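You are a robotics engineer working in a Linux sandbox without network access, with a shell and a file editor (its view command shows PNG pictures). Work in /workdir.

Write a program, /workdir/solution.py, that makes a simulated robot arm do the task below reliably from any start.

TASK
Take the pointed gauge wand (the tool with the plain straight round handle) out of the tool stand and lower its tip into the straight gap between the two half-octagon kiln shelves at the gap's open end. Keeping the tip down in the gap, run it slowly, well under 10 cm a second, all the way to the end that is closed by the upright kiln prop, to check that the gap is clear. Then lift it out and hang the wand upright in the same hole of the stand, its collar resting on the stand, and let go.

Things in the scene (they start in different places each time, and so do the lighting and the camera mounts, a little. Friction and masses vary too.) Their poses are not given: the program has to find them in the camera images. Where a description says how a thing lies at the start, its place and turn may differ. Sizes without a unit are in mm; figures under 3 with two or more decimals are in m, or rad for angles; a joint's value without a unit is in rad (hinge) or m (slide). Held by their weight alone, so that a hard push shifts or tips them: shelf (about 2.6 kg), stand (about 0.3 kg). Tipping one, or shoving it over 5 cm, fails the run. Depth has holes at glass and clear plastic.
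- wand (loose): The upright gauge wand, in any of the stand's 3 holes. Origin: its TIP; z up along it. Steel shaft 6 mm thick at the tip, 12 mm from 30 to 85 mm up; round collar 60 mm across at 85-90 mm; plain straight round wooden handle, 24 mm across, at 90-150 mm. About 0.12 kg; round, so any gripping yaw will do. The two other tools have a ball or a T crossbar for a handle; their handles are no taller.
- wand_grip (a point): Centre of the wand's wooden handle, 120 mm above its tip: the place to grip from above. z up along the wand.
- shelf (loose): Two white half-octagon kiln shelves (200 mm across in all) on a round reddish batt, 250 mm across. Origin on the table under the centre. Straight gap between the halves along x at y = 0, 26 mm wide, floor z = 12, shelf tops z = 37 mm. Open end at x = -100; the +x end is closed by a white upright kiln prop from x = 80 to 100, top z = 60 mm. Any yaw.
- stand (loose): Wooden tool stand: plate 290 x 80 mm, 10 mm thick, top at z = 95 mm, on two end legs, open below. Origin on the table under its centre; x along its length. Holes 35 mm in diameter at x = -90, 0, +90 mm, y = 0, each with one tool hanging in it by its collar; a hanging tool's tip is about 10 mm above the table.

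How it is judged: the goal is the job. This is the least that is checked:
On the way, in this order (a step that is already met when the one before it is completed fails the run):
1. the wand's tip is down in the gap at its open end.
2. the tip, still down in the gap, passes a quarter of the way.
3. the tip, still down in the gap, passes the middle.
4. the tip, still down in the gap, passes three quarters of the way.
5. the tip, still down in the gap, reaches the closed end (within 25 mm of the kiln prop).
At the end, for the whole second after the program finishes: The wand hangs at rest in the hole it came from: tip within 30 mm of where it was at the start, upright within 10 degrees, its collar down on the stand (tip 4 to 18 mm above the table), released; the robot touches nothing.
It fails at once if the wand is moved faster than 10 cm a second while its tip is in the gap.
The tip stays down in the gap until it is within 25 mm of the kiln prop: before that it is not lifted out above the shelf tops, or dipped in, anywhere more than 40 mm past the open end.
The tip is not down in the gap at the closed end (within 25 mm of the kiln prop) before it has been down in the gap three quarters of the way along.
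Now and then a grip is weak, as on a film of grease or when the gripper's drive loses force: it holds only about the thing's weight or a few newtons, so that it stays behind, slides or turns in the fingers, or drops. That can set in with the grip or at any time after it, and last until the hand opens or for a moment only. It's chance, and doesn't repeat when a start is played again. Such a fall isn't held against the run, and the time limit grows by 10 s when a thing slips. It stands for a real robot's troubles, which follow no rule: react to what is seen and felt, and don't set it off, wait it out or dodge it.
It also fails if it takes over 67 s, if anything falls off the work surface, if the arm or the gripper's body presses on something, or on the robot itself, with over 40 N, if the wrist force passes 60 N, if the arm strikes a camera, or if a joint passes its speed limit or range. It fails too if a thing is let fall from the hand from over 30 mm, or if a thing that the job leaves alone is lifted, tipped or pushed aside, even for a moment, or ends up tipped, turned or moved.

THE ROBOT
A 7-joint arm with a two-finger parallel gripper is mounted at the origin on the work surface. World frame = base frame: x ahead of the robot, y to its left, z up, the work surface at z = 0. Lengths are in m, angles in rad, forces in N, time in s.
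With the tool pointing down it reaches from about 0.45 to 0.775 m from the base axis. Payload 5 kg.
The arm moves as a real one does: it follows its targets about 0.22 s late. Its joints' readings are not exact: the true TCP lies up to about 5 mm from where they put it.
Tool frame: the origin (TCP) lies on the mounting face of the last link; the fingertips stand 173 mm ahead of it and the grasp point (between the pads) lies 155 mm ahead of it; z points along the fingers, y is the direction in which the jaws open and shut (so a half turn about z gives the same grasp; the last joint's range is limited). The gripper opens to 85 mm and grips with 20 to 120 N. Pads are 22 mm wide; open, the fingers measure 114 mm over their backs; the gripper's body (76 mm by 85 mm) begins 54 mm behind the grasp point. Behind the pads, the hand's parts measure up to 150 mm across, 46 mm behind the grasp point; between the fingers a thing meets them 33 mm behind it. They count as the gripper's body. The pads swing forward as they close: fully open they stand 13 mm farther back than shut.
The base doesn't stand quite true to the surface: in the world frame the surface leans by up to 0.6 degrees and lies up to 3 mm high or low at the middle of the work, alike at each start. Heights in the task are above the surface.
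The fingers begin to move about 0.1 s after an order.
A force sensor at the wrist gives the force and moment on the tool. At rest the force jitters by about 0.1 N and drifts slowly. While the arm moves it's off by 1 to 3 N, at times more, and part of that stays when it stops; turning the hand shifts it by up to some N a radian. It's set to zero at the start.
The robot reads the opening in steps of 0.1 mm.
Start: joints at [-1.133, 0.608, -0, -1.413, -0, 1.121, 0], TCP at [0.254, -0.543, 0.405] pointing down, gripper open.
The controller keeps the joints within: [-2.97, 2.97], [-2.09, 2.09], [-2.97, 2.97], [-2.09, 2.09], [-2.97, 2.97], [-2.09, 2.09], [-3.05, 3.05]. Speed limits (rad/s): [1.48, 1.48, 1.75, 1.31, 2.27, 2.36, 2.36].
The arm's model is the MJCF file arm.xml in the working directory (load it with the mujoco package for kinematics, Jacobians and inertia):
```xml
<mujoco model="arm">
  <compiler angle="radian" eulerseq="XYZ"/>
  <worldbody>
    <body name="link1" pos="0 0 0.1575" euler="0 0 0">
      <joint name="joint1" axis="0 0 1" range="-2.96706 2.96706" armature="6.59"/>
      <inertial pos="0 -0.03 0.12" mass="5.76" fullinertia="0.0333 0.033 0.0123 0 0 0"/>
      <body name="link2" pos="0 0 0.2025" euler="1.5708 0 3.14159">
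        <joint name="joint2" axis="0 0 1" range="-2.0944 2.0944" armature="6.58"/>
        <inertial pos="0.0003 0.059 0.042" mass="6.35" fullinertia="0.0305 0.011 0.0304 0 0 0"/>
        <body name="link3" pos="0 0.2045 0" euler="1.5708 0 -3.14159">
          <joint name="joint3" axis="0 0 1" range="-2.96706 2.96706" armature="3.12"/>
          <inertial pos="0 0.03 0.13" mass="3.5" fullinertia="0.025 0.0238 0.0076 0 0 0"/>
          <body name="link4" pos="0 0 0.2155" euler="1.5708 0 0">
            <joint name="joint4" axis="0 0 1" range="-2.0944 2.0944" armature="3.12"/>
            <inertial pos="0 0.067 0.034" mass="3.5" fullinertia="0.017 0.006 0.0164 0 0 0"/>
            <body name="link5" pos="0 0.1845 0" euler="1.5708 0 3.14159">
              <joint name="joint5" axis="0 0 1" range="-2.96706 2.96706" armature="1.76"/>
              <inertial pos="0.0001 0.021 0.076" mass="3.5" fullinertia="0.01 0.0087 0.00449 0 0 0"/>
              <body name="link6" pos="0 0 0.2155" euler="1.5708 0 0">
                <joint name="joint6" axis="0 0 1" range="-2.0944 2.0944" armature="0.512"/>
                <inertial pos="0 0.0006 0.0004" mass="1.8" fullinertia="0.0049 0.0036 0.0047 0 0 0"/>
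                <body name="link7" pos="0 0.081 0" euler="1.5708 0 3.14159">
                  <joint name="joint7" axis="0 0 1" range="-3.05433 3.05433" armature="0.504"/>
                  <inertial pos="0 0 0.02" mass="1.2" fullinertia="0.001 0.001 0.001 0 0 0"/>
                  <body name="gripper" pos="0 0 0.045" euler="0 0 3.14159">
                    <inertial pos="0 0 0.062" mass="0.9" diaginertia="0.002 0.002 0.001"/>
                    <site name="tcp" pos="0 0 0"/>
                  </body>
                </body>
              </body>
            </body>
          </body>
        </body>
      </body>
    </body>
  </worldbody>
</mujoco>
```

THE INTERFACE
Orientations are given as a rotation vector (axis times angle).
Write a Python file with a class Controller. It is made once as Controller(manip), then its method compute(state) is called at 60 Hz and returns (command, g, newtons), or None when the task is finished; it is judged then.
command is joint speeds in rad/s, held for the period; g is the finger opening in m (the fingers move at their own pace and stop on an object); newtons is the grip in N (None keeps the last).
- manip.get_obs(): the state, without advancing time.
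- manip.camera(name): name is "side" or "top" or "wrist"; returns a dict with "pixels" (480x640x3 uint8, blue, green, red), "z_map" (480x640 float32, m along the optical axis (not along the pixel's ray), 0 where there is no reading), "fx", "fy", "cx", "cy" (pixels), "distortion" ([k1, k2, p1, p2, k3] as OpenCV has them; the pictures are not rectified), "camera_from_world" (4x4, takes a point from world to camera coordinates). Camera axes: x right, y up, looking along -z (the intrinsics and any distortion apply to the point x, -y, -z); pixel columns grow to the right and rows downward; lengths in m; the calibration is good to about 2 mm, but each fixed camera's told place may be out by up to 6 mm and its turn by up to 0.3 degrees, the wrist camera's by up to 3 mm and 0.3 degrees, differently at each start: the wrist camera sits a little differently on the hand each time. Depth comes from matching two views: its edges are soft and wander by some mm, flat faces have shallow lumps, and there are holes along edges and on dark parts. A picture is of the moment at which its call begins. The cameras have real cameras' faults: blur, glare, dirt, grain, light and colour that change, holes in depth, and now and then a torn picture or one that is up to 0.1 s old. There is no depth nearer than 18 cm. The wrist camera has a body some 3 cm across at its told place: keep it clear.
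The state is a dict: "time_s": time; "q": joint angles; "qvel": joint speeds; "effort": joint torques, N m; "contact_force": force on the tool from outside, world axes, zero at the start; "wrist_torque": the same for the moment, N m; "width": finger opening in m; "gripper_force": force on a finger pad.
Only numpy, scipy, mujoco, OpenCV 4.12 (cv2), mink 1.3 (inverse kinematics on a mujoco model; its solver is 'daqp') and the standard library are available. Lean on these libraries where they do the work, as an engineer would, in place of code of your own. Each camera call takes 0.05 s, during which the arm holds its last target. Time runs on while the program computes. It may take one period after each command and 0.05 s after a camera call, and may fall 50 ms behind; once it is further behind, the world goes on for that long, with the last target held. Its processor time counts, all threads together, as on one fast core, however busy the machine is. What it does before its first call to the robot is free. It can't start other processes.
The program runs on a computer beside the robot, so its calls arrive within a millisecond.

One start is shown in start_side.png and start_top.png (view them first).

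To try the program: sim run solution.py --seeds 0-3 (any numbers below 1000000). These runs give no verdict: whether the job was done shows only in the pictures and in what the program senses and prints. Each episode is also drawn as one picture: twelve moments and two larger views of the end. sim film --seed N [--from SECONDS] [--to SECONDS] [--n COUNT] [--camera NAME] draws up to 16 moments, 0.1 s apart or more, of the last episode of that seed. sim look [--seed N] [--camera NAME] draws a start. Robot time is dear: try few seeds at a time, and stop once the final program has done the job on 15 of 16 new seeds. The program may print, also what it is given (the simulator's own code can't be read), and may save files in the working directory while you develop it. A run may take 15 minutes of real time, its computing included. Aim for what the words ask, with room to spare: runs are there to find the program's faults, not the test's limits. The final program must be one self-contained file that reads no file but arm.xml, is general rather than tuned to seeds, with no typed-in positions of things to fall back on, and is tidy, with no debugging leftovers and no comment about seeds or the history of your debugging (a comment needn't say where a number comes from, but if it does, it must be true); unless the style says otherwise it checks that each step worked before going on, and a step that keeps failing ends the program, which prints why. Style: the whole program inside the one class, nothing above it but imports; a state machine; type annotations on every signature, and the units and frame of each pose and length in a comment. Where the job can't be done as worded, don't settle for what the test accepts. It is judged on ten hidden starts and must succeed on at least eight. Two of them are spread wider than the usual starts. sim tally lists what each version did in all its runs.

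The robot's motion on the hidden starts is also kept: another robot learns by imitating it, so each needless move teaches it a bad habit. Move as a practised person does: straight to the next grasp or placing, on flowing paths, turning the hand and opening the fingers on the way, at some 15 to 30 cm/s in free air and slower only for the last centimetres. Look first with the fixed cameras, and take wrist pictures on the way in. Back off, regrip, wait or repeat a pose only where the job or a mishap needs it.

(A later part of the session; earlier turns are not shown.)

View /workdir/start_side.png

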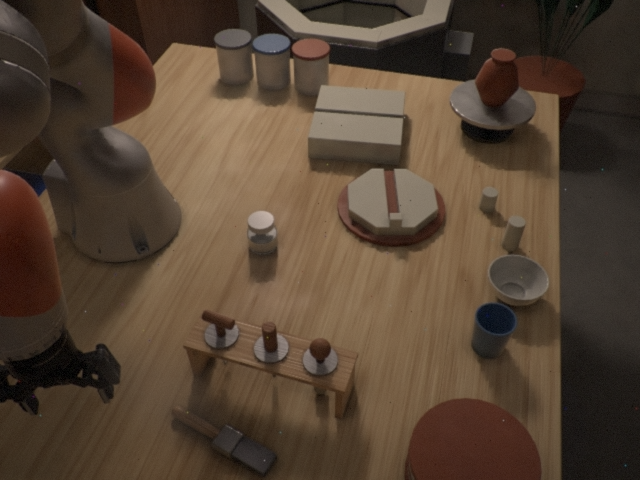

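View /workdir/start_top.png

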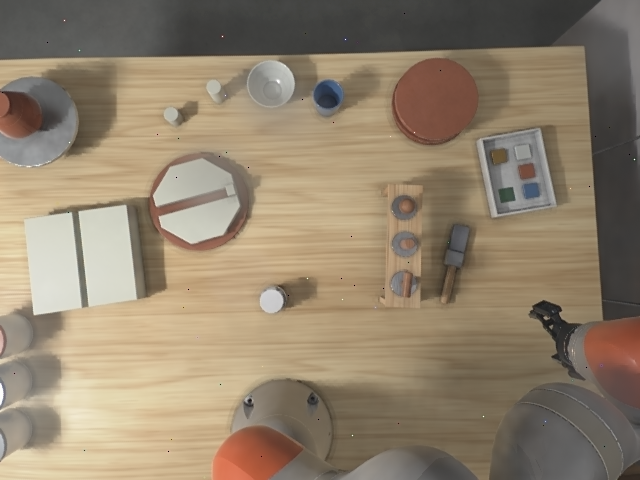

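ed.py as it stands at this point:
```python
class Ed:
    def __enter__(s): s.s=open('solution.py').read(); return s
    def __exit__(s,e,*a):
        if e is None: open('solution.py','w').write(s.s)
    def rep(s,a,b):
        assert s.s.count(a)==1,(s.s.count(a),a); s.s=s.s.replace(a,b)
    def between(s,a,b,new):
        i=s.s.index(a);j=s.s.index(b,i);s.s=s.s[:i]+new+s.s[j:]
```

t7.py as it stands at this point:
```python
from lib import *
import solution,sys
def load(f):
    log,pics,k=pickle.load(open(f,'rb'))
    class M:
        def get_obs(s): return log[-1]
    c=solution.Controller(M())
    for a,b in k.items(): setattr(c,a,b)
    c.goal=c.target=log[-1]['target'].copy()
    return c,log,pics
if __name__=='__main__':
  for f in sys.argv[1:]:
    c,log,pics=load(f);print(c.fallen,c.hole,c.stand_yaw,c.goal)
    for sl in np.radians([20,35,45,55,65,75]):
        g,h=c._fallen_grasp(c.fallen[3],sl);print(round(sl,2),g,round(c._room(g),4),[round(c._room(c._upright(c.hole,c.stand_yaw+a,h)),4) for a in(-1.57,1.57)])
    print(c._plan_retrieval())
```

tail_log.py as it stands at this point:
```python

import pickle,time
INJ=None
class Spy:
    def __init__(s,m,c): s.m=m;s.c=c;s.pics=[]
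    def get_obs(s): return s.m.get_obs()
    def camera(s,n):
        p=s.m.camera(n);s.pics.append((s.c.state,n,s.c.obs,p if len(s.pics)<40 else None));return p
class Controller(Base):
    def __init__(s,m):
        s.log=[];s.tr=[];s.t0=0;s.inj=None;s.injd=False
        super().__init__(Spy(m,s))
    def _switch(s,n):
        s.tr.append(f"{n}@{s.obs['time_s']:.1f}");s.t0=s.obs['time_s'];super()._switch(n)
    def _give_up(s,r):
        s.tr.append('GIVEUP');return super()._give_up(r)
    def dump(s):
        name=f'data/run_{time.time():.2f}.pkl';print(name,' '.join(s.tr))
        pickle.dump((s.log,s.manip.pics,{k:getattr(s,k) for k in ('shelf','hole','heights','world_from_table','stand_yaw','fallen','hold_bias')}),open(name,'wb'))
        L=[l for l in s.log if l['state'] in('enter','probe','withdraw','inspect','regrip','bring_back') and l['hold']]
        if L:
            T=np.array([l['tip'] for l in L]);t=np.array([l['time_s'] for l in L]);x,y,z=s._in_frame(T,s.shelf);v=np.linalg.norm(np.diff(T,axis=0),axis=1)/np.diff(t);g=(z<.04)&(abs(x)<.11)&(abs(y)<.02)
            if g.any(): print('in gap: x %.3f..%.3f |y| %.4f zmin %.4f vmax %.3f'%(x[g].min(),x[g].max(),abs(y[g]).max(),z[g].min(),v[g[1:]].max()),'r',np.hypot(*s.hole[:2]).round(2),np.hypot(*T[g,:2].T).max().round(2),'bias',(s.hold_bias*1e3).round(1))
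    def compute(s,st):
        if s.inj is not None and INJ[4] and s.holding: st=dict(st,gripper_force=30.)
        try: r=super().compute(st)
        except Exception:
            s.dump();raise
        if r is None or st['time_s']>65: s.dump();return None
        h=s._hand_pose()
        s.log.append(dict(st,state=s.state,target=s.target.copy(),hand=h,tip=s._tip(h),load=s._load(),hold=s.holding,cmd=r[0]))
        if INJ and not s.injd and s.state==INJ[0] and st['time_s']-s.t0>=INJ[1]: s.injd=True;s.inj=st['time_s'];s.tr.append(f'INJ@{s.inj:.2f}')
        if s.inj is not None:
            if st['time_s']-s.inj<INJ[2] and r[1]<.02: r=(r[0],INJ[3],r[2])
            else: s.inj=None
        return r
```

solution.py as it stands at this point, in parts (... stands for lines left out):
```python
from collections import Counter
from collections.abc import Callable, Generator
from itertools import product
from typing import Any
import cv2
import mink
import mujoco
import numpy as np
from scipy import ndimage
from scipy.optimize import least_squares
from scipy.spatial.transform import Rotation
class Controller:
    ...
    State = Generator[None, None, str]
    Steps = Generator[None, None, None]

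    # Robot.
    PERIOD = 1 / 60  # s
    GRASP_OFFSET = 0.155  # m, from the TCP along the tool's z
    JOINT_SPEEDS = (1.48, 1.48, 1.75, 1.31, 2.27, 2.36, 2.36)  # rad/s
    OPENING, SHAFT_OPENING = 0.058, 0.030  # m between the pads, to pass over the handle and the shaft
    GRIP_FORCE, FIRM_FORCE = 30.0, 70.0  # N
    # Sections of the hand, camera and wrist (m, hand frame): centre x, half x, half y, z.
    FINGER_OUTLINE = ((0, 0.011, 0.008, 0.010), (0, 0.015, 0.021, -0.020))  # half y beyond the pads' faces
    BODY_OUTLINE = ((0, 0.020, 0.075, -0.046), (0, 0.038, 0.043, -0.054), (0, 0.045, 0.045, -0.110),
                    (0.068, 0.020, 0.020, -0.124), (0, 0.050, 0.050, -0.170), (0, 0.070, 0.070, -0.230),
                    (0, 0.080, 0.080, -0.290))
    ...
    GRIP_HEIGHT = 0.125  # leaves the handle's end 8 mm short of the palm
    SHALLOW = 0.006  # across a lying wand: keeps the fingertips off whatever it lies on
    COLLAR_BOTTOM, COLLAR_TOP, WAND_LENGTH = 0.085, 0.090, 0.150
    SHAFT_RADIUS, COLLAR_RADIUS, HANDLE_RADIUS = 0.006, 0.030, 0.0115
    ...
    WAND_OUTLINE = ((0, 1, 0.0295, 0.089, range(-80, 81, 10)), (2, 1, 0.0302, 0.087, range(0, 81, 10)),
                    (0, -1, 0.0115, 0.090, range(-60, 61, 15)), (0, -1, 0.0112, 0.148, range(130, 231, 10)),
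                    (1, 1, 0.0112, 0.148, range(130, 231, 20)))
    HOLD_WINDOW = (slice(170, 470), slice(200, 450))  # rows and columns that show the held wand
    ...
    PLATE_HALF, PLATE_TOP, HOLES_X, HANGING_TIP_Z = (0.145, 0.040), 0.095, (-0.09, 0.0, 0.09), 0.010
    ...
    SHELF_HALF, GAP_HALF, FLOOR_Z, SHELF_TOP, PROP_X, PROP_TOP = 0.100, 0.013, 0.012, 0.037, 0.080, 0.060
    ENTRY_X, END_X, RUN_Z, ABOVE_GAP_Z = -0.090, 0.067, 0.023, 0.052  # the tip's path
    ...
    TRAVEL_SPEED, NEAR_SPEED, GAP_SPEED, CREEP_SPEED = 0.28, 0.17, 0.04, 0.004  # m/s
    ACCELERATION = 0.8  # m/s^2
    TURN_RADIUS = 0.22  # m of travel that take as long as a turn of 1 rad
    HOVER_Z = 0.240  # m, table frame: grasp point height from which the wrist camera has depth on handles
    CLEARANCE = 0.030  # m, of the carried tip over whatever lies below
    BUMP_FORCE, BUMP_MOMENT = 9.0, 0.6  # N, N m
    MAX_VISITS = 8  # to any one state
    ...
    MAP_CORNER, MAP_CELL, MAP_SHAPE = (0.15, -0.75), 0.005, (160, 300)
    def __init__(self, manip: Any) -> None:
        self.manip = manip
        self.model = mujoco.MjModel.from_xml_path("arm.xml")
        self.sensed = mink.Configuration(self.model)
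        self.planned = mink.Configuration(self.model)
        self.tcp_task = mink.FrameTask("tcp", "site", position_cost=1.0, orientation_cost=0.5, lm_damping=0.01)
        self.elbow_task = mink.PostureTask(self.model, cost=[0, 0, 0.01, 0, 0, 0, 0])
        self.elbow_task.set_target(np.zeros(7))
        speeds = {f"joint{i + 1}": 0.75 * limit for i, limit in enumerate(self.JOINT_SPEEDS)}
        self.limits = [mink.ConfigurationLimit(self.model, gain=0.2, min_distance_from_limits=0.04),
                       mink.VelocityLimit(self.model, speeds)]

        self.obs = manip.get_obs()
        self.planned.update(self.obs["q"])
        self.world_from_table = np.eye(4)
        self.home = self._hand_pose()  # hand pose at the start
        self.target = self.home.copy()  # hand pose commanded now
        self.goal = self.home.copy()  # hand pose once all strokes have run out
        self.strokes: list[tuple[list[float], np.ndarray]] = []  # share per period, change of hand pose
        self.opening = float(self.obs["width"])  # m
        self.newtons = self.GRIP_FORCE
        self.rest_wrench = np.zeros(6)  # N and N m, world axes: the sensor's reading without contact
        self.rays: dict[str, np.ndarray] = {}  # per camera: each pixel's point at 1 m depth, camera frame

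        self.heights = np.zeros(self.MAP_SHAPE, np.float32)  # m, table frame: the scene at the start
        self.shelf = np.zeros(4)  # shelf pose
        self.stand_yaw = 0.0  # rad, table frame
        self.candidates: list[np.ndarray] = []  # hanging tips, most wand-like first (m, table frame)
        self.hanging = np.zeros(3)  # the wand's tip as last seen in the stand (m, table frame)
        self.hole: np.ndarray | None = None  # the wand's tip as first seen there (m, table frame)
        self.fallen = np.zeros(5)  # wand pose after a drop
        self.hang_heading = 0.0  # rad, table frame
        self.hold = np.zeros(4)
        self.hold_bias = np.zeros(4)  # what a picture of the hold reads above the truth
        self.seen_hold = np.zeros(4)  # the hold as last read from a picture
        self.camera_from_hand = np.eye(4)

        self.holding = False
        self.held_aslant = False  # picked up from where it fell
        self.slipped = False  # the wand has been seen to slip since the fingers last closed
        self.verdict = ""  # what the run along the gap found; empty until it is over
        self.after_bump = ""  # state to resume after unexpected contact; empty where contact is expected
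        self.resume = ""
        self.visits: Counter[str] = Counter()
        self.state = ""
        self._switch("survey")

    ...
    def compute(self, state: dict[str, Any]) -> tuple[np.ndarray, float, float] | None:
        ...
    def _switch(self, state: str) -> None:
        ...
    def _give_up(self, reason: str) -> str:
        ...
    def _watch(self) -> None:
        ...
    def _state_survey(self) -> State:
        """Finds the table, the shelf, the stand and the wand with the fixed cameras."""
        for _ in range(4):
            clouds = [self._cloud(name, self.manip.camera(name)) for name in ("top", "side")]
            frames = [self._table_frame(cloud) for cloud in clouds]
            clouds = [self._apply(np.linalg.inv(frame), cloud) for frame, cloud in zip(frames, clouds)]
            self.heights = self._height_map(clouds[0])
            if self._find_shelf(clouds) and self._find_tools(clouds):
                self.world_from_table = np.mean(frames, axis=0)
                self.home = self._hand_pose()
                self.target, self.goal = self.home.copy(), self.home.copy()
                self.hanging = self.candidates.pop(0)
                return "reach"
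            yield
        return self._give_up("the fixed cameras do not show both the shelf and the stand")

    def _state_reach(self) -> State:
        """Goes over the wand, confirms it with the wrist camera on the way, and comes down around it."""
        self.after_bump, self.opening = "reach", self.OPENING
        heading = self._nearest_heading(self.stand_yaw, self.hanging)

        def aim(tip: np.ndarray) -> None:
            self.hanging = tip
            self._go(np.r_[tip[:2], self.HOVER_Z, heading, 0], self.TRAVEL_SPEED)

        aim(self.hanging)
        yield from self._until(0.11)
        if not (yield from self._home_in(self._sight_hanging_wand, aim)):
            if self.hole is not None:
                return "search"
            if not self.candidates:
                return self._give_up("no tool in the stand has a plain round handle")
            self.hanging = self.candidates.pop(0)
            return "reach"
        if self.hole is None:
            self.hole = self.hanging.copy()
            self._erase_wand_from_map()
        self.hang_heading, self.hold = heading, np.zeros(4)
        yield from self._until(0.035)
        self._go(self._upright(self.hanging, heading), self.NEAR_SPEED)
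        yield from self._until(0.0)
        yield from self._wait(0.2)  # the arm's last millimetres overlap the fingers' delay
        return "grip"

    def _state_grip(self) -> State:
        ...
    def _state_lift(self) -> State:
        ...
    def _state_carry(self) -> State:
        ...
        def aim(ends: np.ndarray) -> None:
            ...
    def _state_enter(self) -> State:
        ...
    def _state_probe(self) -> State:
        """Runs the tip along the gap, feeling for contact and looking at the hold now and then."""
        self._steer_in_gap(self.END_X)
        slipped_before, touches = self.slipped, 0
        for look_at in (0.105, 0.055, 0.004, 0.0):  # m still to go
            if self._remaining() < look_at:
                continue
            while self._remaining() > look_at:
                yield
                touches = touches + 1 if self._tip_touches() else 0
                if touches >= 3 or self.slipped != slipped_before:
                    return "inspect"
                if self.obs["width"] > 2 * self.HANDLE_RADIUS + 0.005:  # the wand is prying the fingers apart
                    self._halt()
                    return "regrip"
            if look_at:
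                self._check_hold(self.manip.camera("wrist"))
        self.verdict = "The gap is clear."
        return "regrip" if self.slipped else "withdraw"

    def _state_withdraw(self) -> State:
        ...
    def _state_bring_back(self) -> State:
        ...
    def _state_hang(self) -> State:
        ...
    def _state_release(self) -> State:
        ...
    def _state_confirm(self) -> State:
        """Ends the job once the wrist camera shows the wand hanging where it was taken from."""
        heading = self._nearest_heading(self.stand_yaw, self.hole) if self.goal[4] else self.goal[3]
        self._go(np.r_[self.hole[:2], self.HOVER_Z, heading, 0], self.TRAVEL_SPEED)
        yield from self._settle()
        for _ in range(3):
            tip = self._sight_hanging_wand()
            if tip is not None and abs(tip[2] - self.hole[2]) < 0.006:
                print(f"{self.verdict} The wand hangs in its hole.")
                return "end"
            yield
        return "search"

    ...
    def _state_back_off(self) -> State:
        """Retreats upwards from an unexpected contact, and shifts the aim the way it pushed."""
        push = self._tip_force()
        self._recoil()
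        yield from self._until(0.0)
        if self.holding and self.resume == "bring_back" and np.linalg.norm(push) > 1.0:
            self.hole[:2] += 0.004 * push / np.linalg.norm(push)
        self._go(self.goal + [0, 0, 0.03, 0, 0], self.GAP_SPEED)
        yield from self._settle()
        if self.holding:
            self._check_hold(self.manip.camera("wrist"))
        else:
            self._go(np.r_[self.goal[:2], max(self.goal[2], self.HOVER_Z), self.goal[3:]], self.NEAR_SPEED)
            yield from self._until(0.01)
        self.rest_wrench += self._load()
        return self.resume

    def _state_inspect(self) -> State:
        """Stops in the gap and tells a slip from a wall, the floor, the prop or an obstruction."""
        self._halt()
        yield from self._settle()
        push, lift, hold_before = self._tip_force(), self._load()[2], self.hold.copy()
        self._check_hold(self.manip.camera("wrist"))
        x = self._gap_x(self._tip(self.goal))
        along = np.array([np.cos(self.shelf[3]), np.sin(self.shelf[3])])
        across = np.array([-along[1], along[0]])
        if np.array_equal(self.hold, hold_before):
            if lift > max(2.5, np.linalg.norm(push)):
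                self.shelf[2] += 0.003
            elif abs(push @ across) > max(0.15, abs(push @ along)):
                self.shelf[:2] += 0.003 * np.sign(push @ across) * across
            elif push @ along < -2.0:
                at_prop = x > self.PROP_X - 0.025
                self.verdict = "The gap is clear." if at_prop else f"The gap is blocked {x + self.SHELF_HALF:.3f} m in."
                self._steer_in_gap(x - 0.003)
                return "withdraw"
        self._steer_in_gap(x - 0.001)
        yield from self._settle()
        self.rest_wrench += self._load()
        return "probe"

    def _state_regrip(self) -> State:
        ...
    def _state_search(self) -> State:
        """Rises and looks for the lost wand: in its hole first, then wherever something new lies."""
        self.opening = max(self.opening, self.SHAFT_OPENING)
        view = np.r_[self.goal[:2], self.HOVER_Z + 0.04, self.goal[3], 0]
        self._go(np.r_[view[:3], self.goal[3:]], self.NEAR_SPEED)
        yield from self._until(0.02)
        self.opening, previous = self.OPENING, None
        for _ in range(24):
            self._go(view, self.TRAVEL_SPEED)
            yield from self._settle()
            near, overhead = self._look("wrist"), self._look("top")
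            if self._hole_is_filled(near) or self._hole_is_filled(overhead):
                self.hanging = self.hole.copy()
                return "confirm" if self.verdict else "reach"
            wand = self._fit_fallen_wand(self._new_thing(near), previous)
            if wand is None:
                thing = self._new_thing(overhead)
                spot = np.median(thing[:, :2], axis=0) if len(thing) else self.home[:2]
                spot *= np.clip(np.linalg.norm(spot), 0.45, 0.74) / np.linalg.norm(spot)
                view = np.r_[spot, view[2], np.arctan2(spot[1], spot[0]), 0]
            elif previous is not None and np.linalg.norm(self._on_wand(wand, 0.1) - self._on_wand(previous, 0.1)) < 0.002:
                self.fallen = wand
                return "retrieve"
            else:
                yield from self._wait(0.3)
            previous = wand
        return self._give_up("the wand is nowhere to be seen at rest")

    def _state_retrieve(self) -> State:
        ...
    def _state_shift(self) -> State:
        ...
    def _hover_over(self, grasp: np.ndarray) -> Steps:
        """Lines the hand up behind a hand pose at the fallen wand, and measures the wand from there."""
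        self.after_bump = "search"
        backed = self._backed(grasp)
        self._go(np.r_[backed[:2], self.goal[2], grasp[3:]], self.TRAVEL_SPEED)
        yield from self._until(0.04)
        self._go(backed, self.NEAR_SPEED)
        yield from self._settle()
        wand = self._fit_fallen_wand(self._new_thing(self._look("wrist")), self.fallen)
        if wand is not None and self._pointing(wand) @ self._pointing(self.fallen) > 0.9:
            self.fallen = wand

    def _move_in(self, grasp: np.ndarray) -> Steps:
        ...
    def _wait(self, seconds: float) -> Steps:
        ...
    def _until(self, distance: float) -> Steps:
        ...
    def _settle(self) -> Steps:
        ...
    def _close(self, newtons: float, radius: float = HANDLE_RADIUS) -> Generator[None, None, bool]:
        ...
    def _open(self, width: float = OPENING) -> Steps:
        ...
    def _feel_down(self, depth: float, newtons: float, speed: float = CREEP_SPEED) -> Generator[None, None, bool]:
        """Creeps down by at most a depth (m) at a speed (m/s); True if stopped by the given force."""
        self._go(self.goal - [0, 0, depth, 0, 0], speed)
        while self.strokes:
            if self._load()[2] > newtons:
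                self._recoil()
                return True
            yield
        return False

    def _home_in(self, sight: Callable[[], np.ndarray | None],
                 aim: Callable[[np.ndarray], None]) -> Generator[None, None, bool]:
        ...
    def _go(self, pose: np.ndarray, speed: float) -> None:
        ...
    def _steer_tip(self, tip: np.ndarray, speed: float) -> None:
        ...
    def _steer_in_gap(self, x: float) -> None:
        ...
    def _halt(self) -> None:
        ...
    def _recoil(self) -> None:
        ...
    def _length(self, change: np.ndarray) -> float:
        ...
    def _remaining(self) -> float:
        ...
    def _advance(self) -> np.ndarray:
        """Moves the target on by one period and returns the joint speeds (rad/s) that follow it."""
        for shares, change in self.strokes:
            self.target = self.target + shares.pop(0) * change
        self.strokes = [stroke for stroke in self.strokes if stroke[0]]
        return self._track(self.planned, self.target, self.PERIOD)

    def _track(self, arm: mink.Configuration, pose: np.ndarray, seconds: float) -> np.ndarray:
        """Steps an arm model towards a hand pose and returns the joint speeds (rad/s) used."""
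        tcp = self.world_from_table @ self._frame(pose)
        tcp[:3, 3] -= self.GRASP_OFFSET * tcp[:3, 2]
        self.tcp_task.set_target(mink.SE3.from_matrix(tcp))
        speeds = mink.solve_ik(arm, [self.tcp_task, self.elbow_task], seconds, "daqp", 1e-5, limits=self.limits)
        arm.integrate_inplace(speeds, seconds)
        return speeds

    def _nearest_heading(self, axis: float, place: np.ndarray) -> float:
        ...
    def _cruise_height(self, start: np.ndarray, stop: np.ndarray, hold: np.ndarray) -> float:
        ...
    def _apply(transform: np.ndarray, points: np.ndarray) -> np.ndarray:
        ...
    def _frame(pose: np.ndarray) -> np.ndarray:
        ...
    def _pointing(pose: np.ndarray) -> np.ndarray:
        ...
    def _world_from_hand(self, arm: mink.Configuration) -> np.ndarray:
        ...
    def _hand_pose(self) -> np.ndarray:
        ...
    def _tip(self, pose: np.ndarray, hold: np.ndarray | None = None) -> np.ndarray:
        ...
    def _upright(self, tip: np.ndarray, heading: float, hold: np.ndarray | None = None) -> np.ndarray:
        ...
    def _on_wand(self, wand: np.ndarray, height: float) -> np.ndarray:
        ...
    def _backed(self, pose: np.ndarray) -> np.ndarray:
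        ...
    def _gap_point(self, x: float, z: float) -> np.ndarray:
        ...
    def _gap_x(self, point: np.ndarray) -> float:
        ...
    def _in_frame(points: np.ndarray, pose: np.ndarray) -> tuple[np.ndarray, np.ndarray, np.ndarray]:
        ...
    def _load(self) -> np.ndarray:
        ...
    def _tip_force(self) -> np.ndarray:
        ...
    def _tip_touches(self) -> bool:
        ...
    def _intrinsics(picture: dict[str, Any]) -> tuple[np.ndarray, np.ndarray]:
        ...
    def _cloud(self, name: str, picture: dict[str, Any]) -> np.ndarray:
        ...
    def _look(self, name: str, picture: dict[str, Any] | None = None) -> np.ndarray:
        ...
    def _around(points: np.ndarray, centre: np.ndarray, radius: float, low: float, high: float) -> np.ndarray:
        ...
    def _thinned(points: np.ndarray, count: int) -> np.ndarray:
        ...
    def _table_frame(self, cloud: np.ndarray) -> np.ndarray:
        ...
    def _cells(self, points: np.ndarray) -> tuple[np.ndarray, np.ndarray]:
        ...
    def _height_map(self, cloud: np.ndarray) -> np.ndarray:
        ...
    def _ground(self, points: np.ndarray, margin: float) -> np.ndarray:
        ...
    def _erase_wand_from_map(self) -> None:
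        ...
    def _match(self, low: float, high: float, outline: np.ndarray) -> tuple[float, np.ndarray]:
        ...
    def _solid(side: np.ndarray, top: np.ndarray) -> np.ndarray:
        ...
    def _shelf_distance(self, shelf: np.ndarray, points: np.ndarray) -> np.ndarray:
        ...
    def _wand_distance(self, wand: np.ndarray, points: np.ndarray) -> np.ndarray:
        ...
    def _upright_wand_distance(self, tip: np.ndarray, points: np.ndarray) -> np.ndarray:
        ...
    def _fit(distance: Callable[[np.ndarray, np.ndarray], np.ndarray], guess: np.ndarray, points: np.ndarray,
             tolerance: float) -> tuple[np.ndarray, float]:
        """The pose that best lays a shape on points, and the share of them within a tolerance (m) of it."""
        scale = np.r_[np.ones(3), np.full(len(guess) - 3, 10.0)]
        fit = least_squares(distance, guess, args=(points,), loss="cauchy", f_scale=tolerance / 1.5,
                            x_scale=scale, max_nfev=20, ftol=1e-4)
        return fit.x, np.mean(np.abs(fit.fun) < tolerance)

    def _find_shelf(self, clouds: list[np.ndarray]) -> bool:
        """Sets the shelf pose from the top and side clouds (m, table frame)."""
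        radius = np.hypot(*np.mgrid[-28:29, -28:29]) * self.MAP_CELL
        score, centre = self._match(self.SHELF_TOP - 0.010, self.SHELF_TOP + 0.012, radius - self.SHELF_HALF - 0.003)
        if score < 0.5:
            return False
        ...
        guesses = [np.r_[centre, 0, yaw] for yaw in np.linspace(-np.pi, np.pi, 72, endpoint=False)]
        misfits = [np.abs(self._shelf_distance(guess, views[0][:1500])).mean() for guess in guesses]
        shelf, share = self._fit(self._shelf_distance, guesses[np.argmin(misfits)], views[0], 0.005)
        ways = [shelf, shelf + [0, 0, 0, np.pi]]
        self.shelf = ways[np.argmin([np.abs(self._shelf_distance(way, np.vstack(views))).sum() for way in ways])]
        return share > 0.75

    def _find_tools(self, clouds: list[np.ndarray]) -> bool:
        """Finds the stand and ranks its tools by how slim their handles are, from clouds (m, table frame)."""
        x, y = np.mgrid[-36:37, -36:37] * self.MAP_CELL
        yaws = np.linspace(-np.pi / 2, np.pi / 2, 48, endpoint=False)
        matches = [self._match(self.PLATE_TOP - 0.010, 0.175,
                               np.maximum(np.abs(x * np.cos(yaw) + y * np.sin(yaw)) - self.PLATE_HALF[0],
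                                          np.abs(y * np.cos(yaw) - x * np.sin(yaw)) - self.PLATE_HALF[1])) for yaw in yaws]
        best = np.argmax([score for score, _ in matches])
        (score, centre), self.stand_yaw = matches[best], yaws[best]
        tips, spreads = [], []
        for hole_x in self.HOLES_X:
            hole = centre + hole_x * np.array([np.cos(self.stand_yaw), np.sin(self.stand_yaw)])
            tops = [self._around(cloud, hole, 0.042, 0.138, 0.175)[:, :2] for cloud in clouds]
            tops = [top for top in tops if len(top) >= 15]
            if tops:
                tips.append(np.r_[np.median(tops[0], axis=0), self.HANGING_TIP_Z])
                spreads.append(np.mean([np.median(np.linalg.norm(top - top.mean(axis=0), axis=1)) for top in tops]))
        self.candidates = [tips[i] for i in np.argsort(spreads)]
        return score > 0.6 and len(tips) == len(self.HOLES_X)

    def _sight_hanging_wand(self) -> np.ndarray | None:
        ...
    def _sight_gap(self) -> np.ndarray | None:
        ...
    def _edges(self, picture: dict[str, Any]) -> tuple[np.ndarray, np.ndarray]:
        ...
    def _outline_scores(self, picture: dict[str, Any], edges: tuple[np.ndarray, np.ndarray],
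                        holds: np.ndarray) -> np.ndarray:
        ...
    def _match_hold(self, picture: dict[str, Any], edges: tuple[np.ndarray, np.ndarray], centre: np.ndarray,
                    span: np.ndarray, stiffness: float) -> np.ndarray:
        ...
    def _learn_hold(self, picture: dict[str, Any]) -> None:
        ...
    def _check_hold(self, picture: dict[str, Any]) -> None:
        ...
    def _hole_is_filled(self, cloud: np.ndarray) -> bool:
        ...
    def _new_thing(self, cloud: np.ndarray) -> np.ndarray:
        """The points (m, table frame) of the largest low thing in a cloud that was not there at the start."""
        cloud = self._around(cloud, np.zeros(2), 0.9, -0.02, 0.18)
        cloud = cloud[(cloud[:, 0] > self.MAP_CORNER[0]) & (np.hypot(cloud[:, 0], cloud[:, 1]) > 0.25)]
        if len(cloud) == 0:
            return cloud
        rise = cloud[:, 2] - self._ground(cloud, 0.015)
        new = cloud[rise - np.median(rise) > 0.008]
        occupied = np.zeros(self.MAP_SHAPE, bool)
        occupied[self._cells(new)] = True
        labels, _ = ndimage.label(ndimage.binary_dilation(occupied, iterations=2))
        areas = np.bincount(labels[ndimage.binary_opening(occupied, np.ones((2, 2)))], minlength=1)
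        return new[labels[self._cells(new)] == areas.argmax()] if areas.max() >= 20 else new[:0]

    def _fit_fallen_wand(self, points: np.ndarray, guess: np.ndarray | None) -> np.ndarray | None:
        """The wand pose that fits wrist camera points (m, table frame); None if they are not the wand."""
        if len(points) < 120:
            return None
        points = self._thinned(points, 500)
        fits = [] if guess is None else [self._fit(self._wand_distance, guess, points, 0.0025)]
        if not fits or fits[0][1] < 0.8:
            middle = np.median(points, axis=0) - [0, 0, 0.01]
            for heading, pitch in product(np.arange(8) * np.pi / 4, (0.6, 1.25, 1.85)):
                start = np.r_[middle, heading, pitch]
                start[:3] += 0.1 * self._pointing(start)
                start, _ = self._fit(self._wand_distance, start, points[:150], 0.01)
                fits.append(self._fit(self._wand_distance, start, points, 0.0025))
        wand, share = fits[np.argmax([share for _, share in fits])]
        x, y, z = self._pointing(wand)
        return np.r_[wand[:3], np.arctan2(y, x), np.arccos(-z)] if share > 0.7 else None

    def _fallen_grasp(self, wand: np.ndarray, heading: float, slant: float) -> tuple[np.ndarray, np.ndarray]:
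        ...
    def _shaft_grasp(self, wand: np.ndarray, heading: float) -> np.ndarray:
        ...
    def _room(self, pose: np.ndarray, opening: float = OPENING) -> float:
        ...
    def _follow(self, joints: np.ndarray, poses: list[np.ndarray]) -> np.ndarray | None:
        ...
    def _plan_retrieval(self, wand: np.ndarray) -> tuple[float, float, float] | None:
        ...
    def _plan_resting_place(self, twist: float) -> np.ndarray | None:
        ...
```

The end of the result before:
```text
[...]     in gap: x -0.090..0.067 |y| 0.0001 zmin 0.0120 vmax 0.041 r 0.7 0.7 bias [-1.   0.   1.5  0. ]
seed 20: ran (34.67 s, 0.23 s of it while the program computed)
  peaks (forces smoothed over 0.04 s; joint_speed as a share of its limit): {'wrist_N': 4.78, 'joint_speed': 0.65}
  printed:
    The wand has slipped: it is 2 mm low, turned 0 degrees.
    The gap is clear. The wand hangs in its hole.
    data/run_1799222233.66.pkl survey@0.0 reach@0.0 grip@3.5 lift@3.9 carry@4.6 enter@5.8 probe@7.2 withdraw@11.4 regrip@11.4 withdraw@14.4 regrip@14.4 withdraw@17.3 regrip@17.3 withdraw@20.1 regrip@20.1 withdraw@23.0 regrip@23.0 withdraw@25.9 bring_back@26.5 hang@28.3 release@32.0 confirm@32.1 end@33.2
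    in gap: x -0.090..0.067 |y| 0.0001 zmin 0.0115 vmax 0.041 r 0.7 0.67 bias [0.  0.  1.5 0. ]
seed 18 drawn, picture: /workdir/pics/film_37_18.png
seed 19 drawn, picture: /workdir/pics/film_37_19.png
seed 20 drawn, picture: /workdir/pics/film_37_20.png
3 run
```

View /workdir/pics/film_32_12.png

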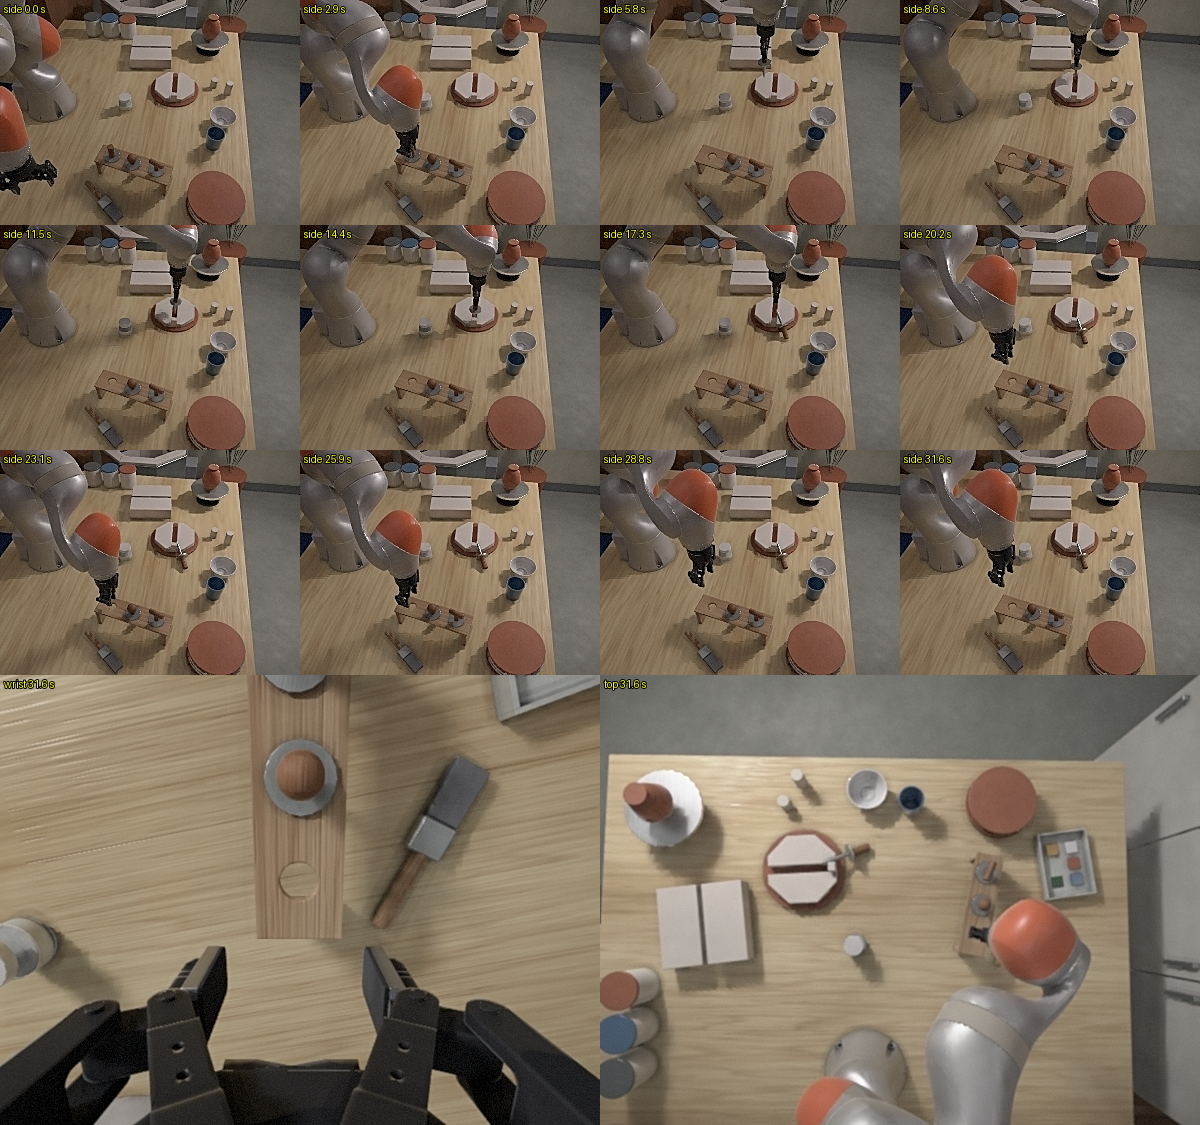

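```bash
cd /workdir; rm data/run_1799222261.51.pkl; sim film --seed 18 --from 13.8 --to 22.8 --n 16 --camera wrist
```

```text
picture: /workdir/pics/part_2_18.png
```

View /workdir/pics/part_2_18.png

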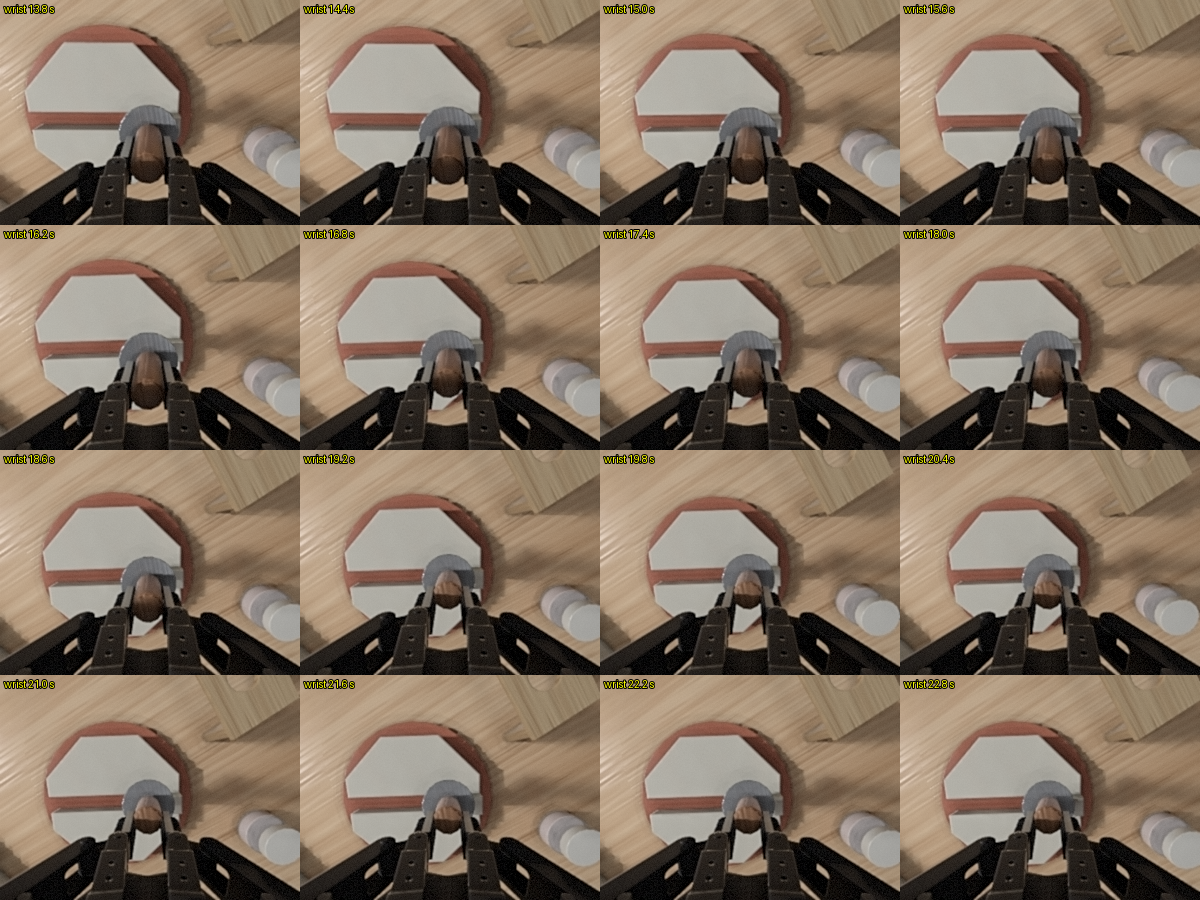

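```bash
cd /workdir; python - <<'E'
from ed import Ed
with Ed() as e:
  e.rep('''            if self._load()[2] > newtons:
''','''            braking = self._hand_pose()[2] - self.target[2] > 0.004  # the reading is then off by some N
            if self._load()[2] > (self.BUMP_FORCE if braking else newtons):
''')
  e.rep('''        if self.holding and self.resume == "bring_back" and np.linalg.norm(push) > 1.0:
''','''        at_hole = self.holding and np.linalg.norm((self._tip(self.goal) - self.hole)[:2]) < 0.02
        if at_hole and np.linalg.norm(push) > 1.0:
''')
  e.rep('"""Retreats upwards from an unexpected contact, and shifts the aim the way it pushed."""','"""Retreats upwards from an unexpected contact. At the hole, shifts the aim the way its rim pushed."""')
  e.rep('''            if not self.candidates:
                return self._give_up("no tool in the stand has a plain round handle")
            self.hanging = self.candidates.pop(0)
''','''            print("The wrist camera does not confirm a plain round handle; trying the next tool.")
            self.candidates.append(self.hanging)
            self.hanging = self.candidates.pop(0)
''')
  e.rep('''        self.verdict = "The gap is clear."
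        return "regrip"''','''        arrived = self._gap_x(self._tip(self._hand_pose())) > self.PROP_X - 0.025
        self.verdict = "The gap is clear." if arrived else "The gap's closed end is out of the arm's reach."
        return "regrip"''')
  e.between('        for shares, change in self.strokes:\n','    def _track','''        if not self.straining:
            for shares, change in self.strokes:
                self.target = self.target + shares.pop(0) * change
            self.strokes = [stroke for stroke in self.strokes if stroke[0]]
        speeds = self._track(self.planned, self.target, self.PERIOD)
        self.straining = not self.straining and np.any(np.abs(speeds) > 0.99 * self.SPEED_SHARE * np.array(self.JOINT_SPEEDS))
        return speeds

''')
  e.rep("0.75 * limit","self.SPEED_SHARE * limit")
  e.rep("    OPENING, SHAFT_OPENING","    SPEED_SHARE = 0.75  # of those limits, at most\n    OPENING, SHAFT_OPENING")
  e.rep('        self.opening = float(','        self.straining = False  # a joint is at its speed cap, so the target waits a period\n        self.opening = float(')
  e.between("        rise = cloud[:, 2] - self._ground","    def _fit_fallen_wand",'''        rise = cloud[:, 2] - self._ground(cloud, 0.015)
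        rise -= np.median(rise)
        new, tall = cloud[rise > 0.008], cloud[rise > 0.028]
        occupied = np.zeros(self.MAP_SHAPE, bool)
        occupied[self._cells(new)] = True
        labels, _ = ndimage.label(ndimage.binary_dilation(occupied, iterations=2))
        counts = np.bincount(labels[self._cells(tall)], minlength=1)
        return new[labels[self._cells(new)] == counts.argmax()] if counts.max() >= 25 else new[:0]

''')
  e.rep("of the largest low thing in a cloud that was not there at the start.","of the most prominent thing in a cloud that was not there at the start.")
  e.rep('''        return np.r_[wand[:3], np.arctan2(y, x), np.arccos(-z)] if share > 0.7 else None''','''        on_wand = points[np.abs(self._wand_distance(wand, points)) < 0.0025]
        on_collar = np.linalg.norm(np.cross(on_wand - wand[:3], [x, y, z]), axis=1) > 0.02
        return np.r_[wand[:3], np.arctan2(y, x), np.arccos(-z)] if share > 0.7 and on_collar.mean() > 0.06 else None''')
s=open('tail_log.py').read().replace("len(s.pics)<40","len(s.pics)<30");open('tail_log.py','w').write(s)
E
cat > t13.py <<'E'
from t7 import *
import inspect
for f in sorted(glob.glob('data/run*')):
  c,log,pics=load(f);hole=c.hole.copy();P={n:p for s,n,o,p in pics[:2]};c.manip.camera=lambda n:P[n];c.obs=pics[0][2]
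  V={}
  def tr(fr,ev,a):
    if ev=='call' and fr.f_code.co_name in('_find_tools','_find_shelf','_sight_hanging_wand','_fit_fallen_wand'):
      def t2(fr,ev,a):
        if ev=='return': V[fr.f_code.co_name]=dict(fr.f_locals)
        return t2
      return t2
  H=c.heights;sys.settrace(tr)
  try: next(c._state_survey())
  except StopIteration: pass
  a,b=V['_find_tools'],V['_find_shelf'];fl=[np.abs(c._shelf_distance(w,np.vstack(b['views']))).sum() for w in b['ways']]
  out=f"stand {a['score']:.2f} spread {(np.sort(a['spreads'])*1e3).round(1)} off {np.linalg.norm((c.hanging-hole)[:2])*1e3:.0f} shelf {b['score']:.2f} {b['share']:.2f} flip {max(fl)/min(fl):.2f} |"
  P['wrist']=[p for s,n,o,p in pics if n=='wrist'][1]
  for t in [c.hanging]+c.candidates:
    c.hanging=t;r=c._sight_hanging_wand();v=V['_sight_hanging_wand'];out+=f" {r is not None}({v.get('share',0):.2f},{v.get('fits_top',0):.2f})"
  c.heights=H
  for s,n,o,p in pics:
    if s in('search','retrieve','shift') and p:
      T=c._new_thing(c._look(n,p))
      if n=='top': out+=f' top:{len(T)}'
      else:
        r=c._fit_fallen_wand(T,None);v=V['_fit_fallen_wand'];out+=f" w:{len(T)}"+(f"/{v['share']:.2f}/{v['on_collar'].mean():.2f}" if 'share' in v else '')
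  sys.settrace(None);print(f[-10:-4],out)
import mink
for r in (.43,.45,.775,.79,.80):
  print(r,[c._follow(np.array([0,.6,0,-1.4,0,1.1,0]),[np.array([.6,0,.25,0,0]),np.array([r,0,z,0,0])]) is not None for z in(.25,.148)])
E
python t13.py
```

```text
496.32 stand 0.98 spread [ 8.3  9.5 13.7] off 5 shelf 0.85 0.95 flip 1.14 | True(0.99,1.00) False(0.36,0.84) False(0.73,0.57)
496.69 stand 0.94 spread [ 8.2  9.7 14. ] off 7 shelf 0.84 0.95 flip 1.18 | True(0.99,1.00) False(0.24,0.84) False(0.50,0.59)
499.20 stand 0.96 spread [ 8.   9.7 13.6] off 9 shelf 0.85 0.95 flip 1.12 | True(0.99,1.00) False(0.39,0.80) False(0.00,0.00)
500.66 stand 0.96 spread [ 8.6  9.8 12.8] off 4 shelf 0.85 0.95 flip 1.13 | True(0.99,1.00) False(0.00,0.00) False(0.26,0.42)
539.65 stand 0.95 spread [ 7.9  9.7 13.8] off 3 shelf 0.86 0.94 flip 1.12 | True(1.00,1.00) False(0.00,0.00) False(0.30,0.47)
541.03 stand 0.95 spread [ 8.   9.6 13.1] off 11 shelf 0.85 0.95 flip 1.11 | True(0.99,1.00) False(0.30,0.77) False(0.00,0.00)
605.94 stand 0.95 spread [ 7.9  9.3 13.2] off 7 shelf 0.85 0.95 flip 1.11 | True(0.99,1.00) False(0.00,0.00) False(0.29,0.45) w:638/0.96/0.11 top:316 w:644/0.95/0.13 top:677
611.28 stand 0.95 spread [ 7.9  9.9 13.5] off 5 shelf 0.84 0.94 flip 1.13 | True(0.99,1.00) False(0.00,0.00) False(0.00,0.00) w:823/0.68/0.22 top:634 w:834/0.97/0.29 top:146 w:834/0.97/0.26 top:149
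623.09 stand 0.94 spread [ 7.8  9.6 13.5] off 13 shelf 0.86 0.93 flip 1.12 | True(0.99,1.00) False(0.39,0.84) False(0.89,0.88)
623.13 stand 0.96 spread [ 7.7  9.6 14.4] off 11 shelf 0.85 0.95 flip 1.14 | True(0.99,1.00) False(0.37,0.78) False(0.00,0.00)
816.49 stand 0.94 spread [ 7.8  9.6 13.5] off 13 shelf 0.86 0.93 flip 1.12 | True(0.99,1.00) False(0.39,0.83) False(0.90,0.86)
831.24 stand 0.96 spread [ 7.7  9.6 14.4] off 10 shelf 0.85 0.95 flip 1.14 | True(0.99,1.00) False(0.37,0.78) False(0.00,0.00) w:768/0.93/0.24 top:235 w:565/0.98/0.13 top:278 w:581/0.97/0.13 top:305
849.36 stand 0.95 spread [ 7.9  9.3 13.2] off 11 shelf 0.85 0.95 flip 1.11 | True(0.98,1.00) False(0.00,0.00) False(0.29,0.45) w:638/0.94/0.11 top:425 w:642/0.95/0.12 top:394 w:1782/0.98/0.21
093.06 stand 0.96 spread [ 7.7  9.6 14.4] off 11 shelf 0.85 0.95 flip 1.14 | True(0.99,1.00) False(0.37,0.79) False(0.00,0.00) w:0 top:435 w:0 top:426 w:0 top:425 w:0 top:416
101.83 stand 0.95 spread [ 7.9  9.5 12.5] off 11 shelf 0.85 0.94 flip 1.09 | True(0.99,1.00) False(0.00,0.00) False(0.64,0.44) w:261/0.99/0.19 top:607 w:273/0.99/0.23 top:578 w:1714/0.99/0.21
107.19 stand 0.96 spread [ 8.   8.7 13.8] off 4 shelf 0.86 0.93 flip 1.16 | True(0.98,1.00) False(0.00,0.00) False(0.00,0.00) w:773/0.97/0.20 top:312 w:760/0.90/0.20 top:348 w:767/0.96/0.19 top:280 w:1702/0.99/0.14
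110.21 stand 0.97 spread [ 8.1  9.6 13.8] off 4 shelf 0.85 0.94 flip 1.17 | True(0.99,1.00) False(0.00,0.00) False(0.28,0.43) w:0 top:651 w:944/0.96/0.20 top:565 w:947/0.97/0.21 top:404 w:1824/0.97/0.25
117.91 stand 0.97 spread [ 7.6 10.  13.2] off 18 shelf 0.85 0.96 flip 1.12 | True(0.98,1.00) False(0.00,0.00) False(0.29,0.55) w:709/0.88/0.21 top:669 w:712/0.88/0.22 top:653 w:1456/0.94/0.32 w:768/0.96/0.28 top:262 w:763/0.97/0.28 top:223 w:1714/0.98/0.23
233.66 stand 0.94 spread [ 8.3  9.5 13.7] off 6 shelf 0.84 0.95 flip 1.15 | True(0.99,1.00) False(0.38,0.80) False(0.63,0.52)
237.38 stand 0.98 spread [ 7.8  9.3 13.7] off 13 shelf 0.85 0.94 flip 1.16 | True(0.98,1.00) False(0.00,0.00) False(0.25,0.42)
0.43 [True, False]
0.45 [True, True]
0.775 [True, True]
0.79 [True, True]
0.8 [True, True]
```

```bash
cd /workdir; cat > t14.py <<'E'
from t7 import *
for f in sorted(glob.glob('data/run*')):
  c,log,pics=load(f)
  for s,n,o,p in pics:
    if s=='search' and p:
      T=c._new_thing(c._look(n,p))
      print(n,len(T),np.median(T,0).round(2) if len(T) else '',end='\n' if n=='top' else '  ')
E
python t14.py; for z in 0.138 0.130 0.124; do sed "s/0.042, 0.138/0.042, $z/" solution.py > /tmp/solution.py; (cp t7.py t13.py lib.py /tmp/; PYTHONPATH=/tmp python /tmp/t13.py | grep -o 'spread \[.*\] off' | tr -d '[]a-z' | awk '{d=$2-$1; if(m==""||d<m)m=d; s+=d} END{print m,s/NR}'); done
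```

```text
wrist 638 [ 0.5  -0.04  0.03]  top 316 [ 0.47 -0.08  0.02]
wrist 644 [ 0.5  -0.04  0.03]  top 677 [0.47 0.03 0.03]
wrist 823 [0.64 0.06 0.07]  top 634 [0.63 0.07 0.06]
wrist 834 [0.64 0.06 0.07]  top 146 [0.23 0.27 0.02]
wrist 834 [0.64 0.06 0.07]  top 149 [0.66 0.27 0.02]
wrist 768 [0.58 0.31 0.05]  top 235 [0.45 0.21 0.04]
wrist 565 [0.56 0.33 0.04]  top 278 [0.45 0.21 0.02]
wrist 581 [0.56 0.33 0.04]  top 305 [0.43 0.21 0.04]
wrist 638 [ 0.5  -0.03  0.03]  top 425 [ 0.49 -0.06  0.02]
wrist 642 [ 0.5  -0.03  0.03]  top 394 [ 0.48 -0.06  0.02]
wrist 0   top 435 [0.65 0.05 0.03]
wrist 0   top 426 [0.65 0.04 0.03]
wrist 0   top 425 [0.65 0.04 0.03]
wrist 0   top 416 [0.65 0.04 0.03]
wrist 261 [0.36 0.07 0.04]  top 607 [0.35 0.07 0.03]
wrist 273 [0.36 0.07 0.04]  top 578 [0.35 0.07 0.03]
wrist 773 [0.56 0.06 0.04]  top 312 [0.52 0.25 0.03]
wrist 760 [0.56 0.06 0.04]  top 348 [0.55 0.22 0.03]
wrist 767 [0.56 0.06 0.04]  top 280 [0.52 0.2  0.02]
wrist 0   top 651 [0.52 0.06 0.06]
wrist 944 [0.52 0.05 0.08]  top 565 [0.51 0.18 0.03]
wrist 947 [0.52 0.05 0.08]  top 404 [0.48 0.26 0.04]
wrist 709 [0.64 0.01 0.04]  top 669 [0.63 0.02 0.03]
wrist 712 [0.64 0.01 0.04]  top 653 [0.63 0.02 0.03]
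wrist 768 [ 0.68 -0.01  0.04]  top 262 [ 0.56 -0.06  0.02]
wrist 763 [ 0.68 -0.01  0.04]  top 223 [0.29 0.19 0.02]
Traceback (most recent call last):
  File "/tmp/t13.py", line 1, in <module>
    from t7 import *
  File "/tmp/t7.py", line 1, in <module>
    from lib import *
  File "/tmp/lib.py", line 1, in <module>
    import pickle,glob,cv2,numpy as np,mujoco
ModuleNotFoundError: No module named 'cv2'
awk: cmd. line:1: fatal: division by zero attempted
Traceback (most recent call last):
  File "/tmp/t13.py", line 1, in <module>
    from t7 import *
  File "/tmp/t7.py", line 1, in <module>
    from lib import *
  File "/tmp/lib.py", line 1, in <module>
    import pickle,glob,cv2,numpy as np,mujoco
ModuleNotFoundError: No module named 'cv2'
awk: cmd. line:1: fatal: division by zero attempted
Traceback (most recent call last):
  File "/tmp/t13.py", line 1, in <module>
    from t7 import *
  File "/tmp/t7.py", line 1, in <module>
    from lib import *
  File "/tmp/lib.py", line 1, in <module>
    import pickle,glob,cv2,numpy as np,mujoco
ModuleNotFoundError: No module named 'cv2'
awk: cmd. line:1: fatal: division by zero attempted
```

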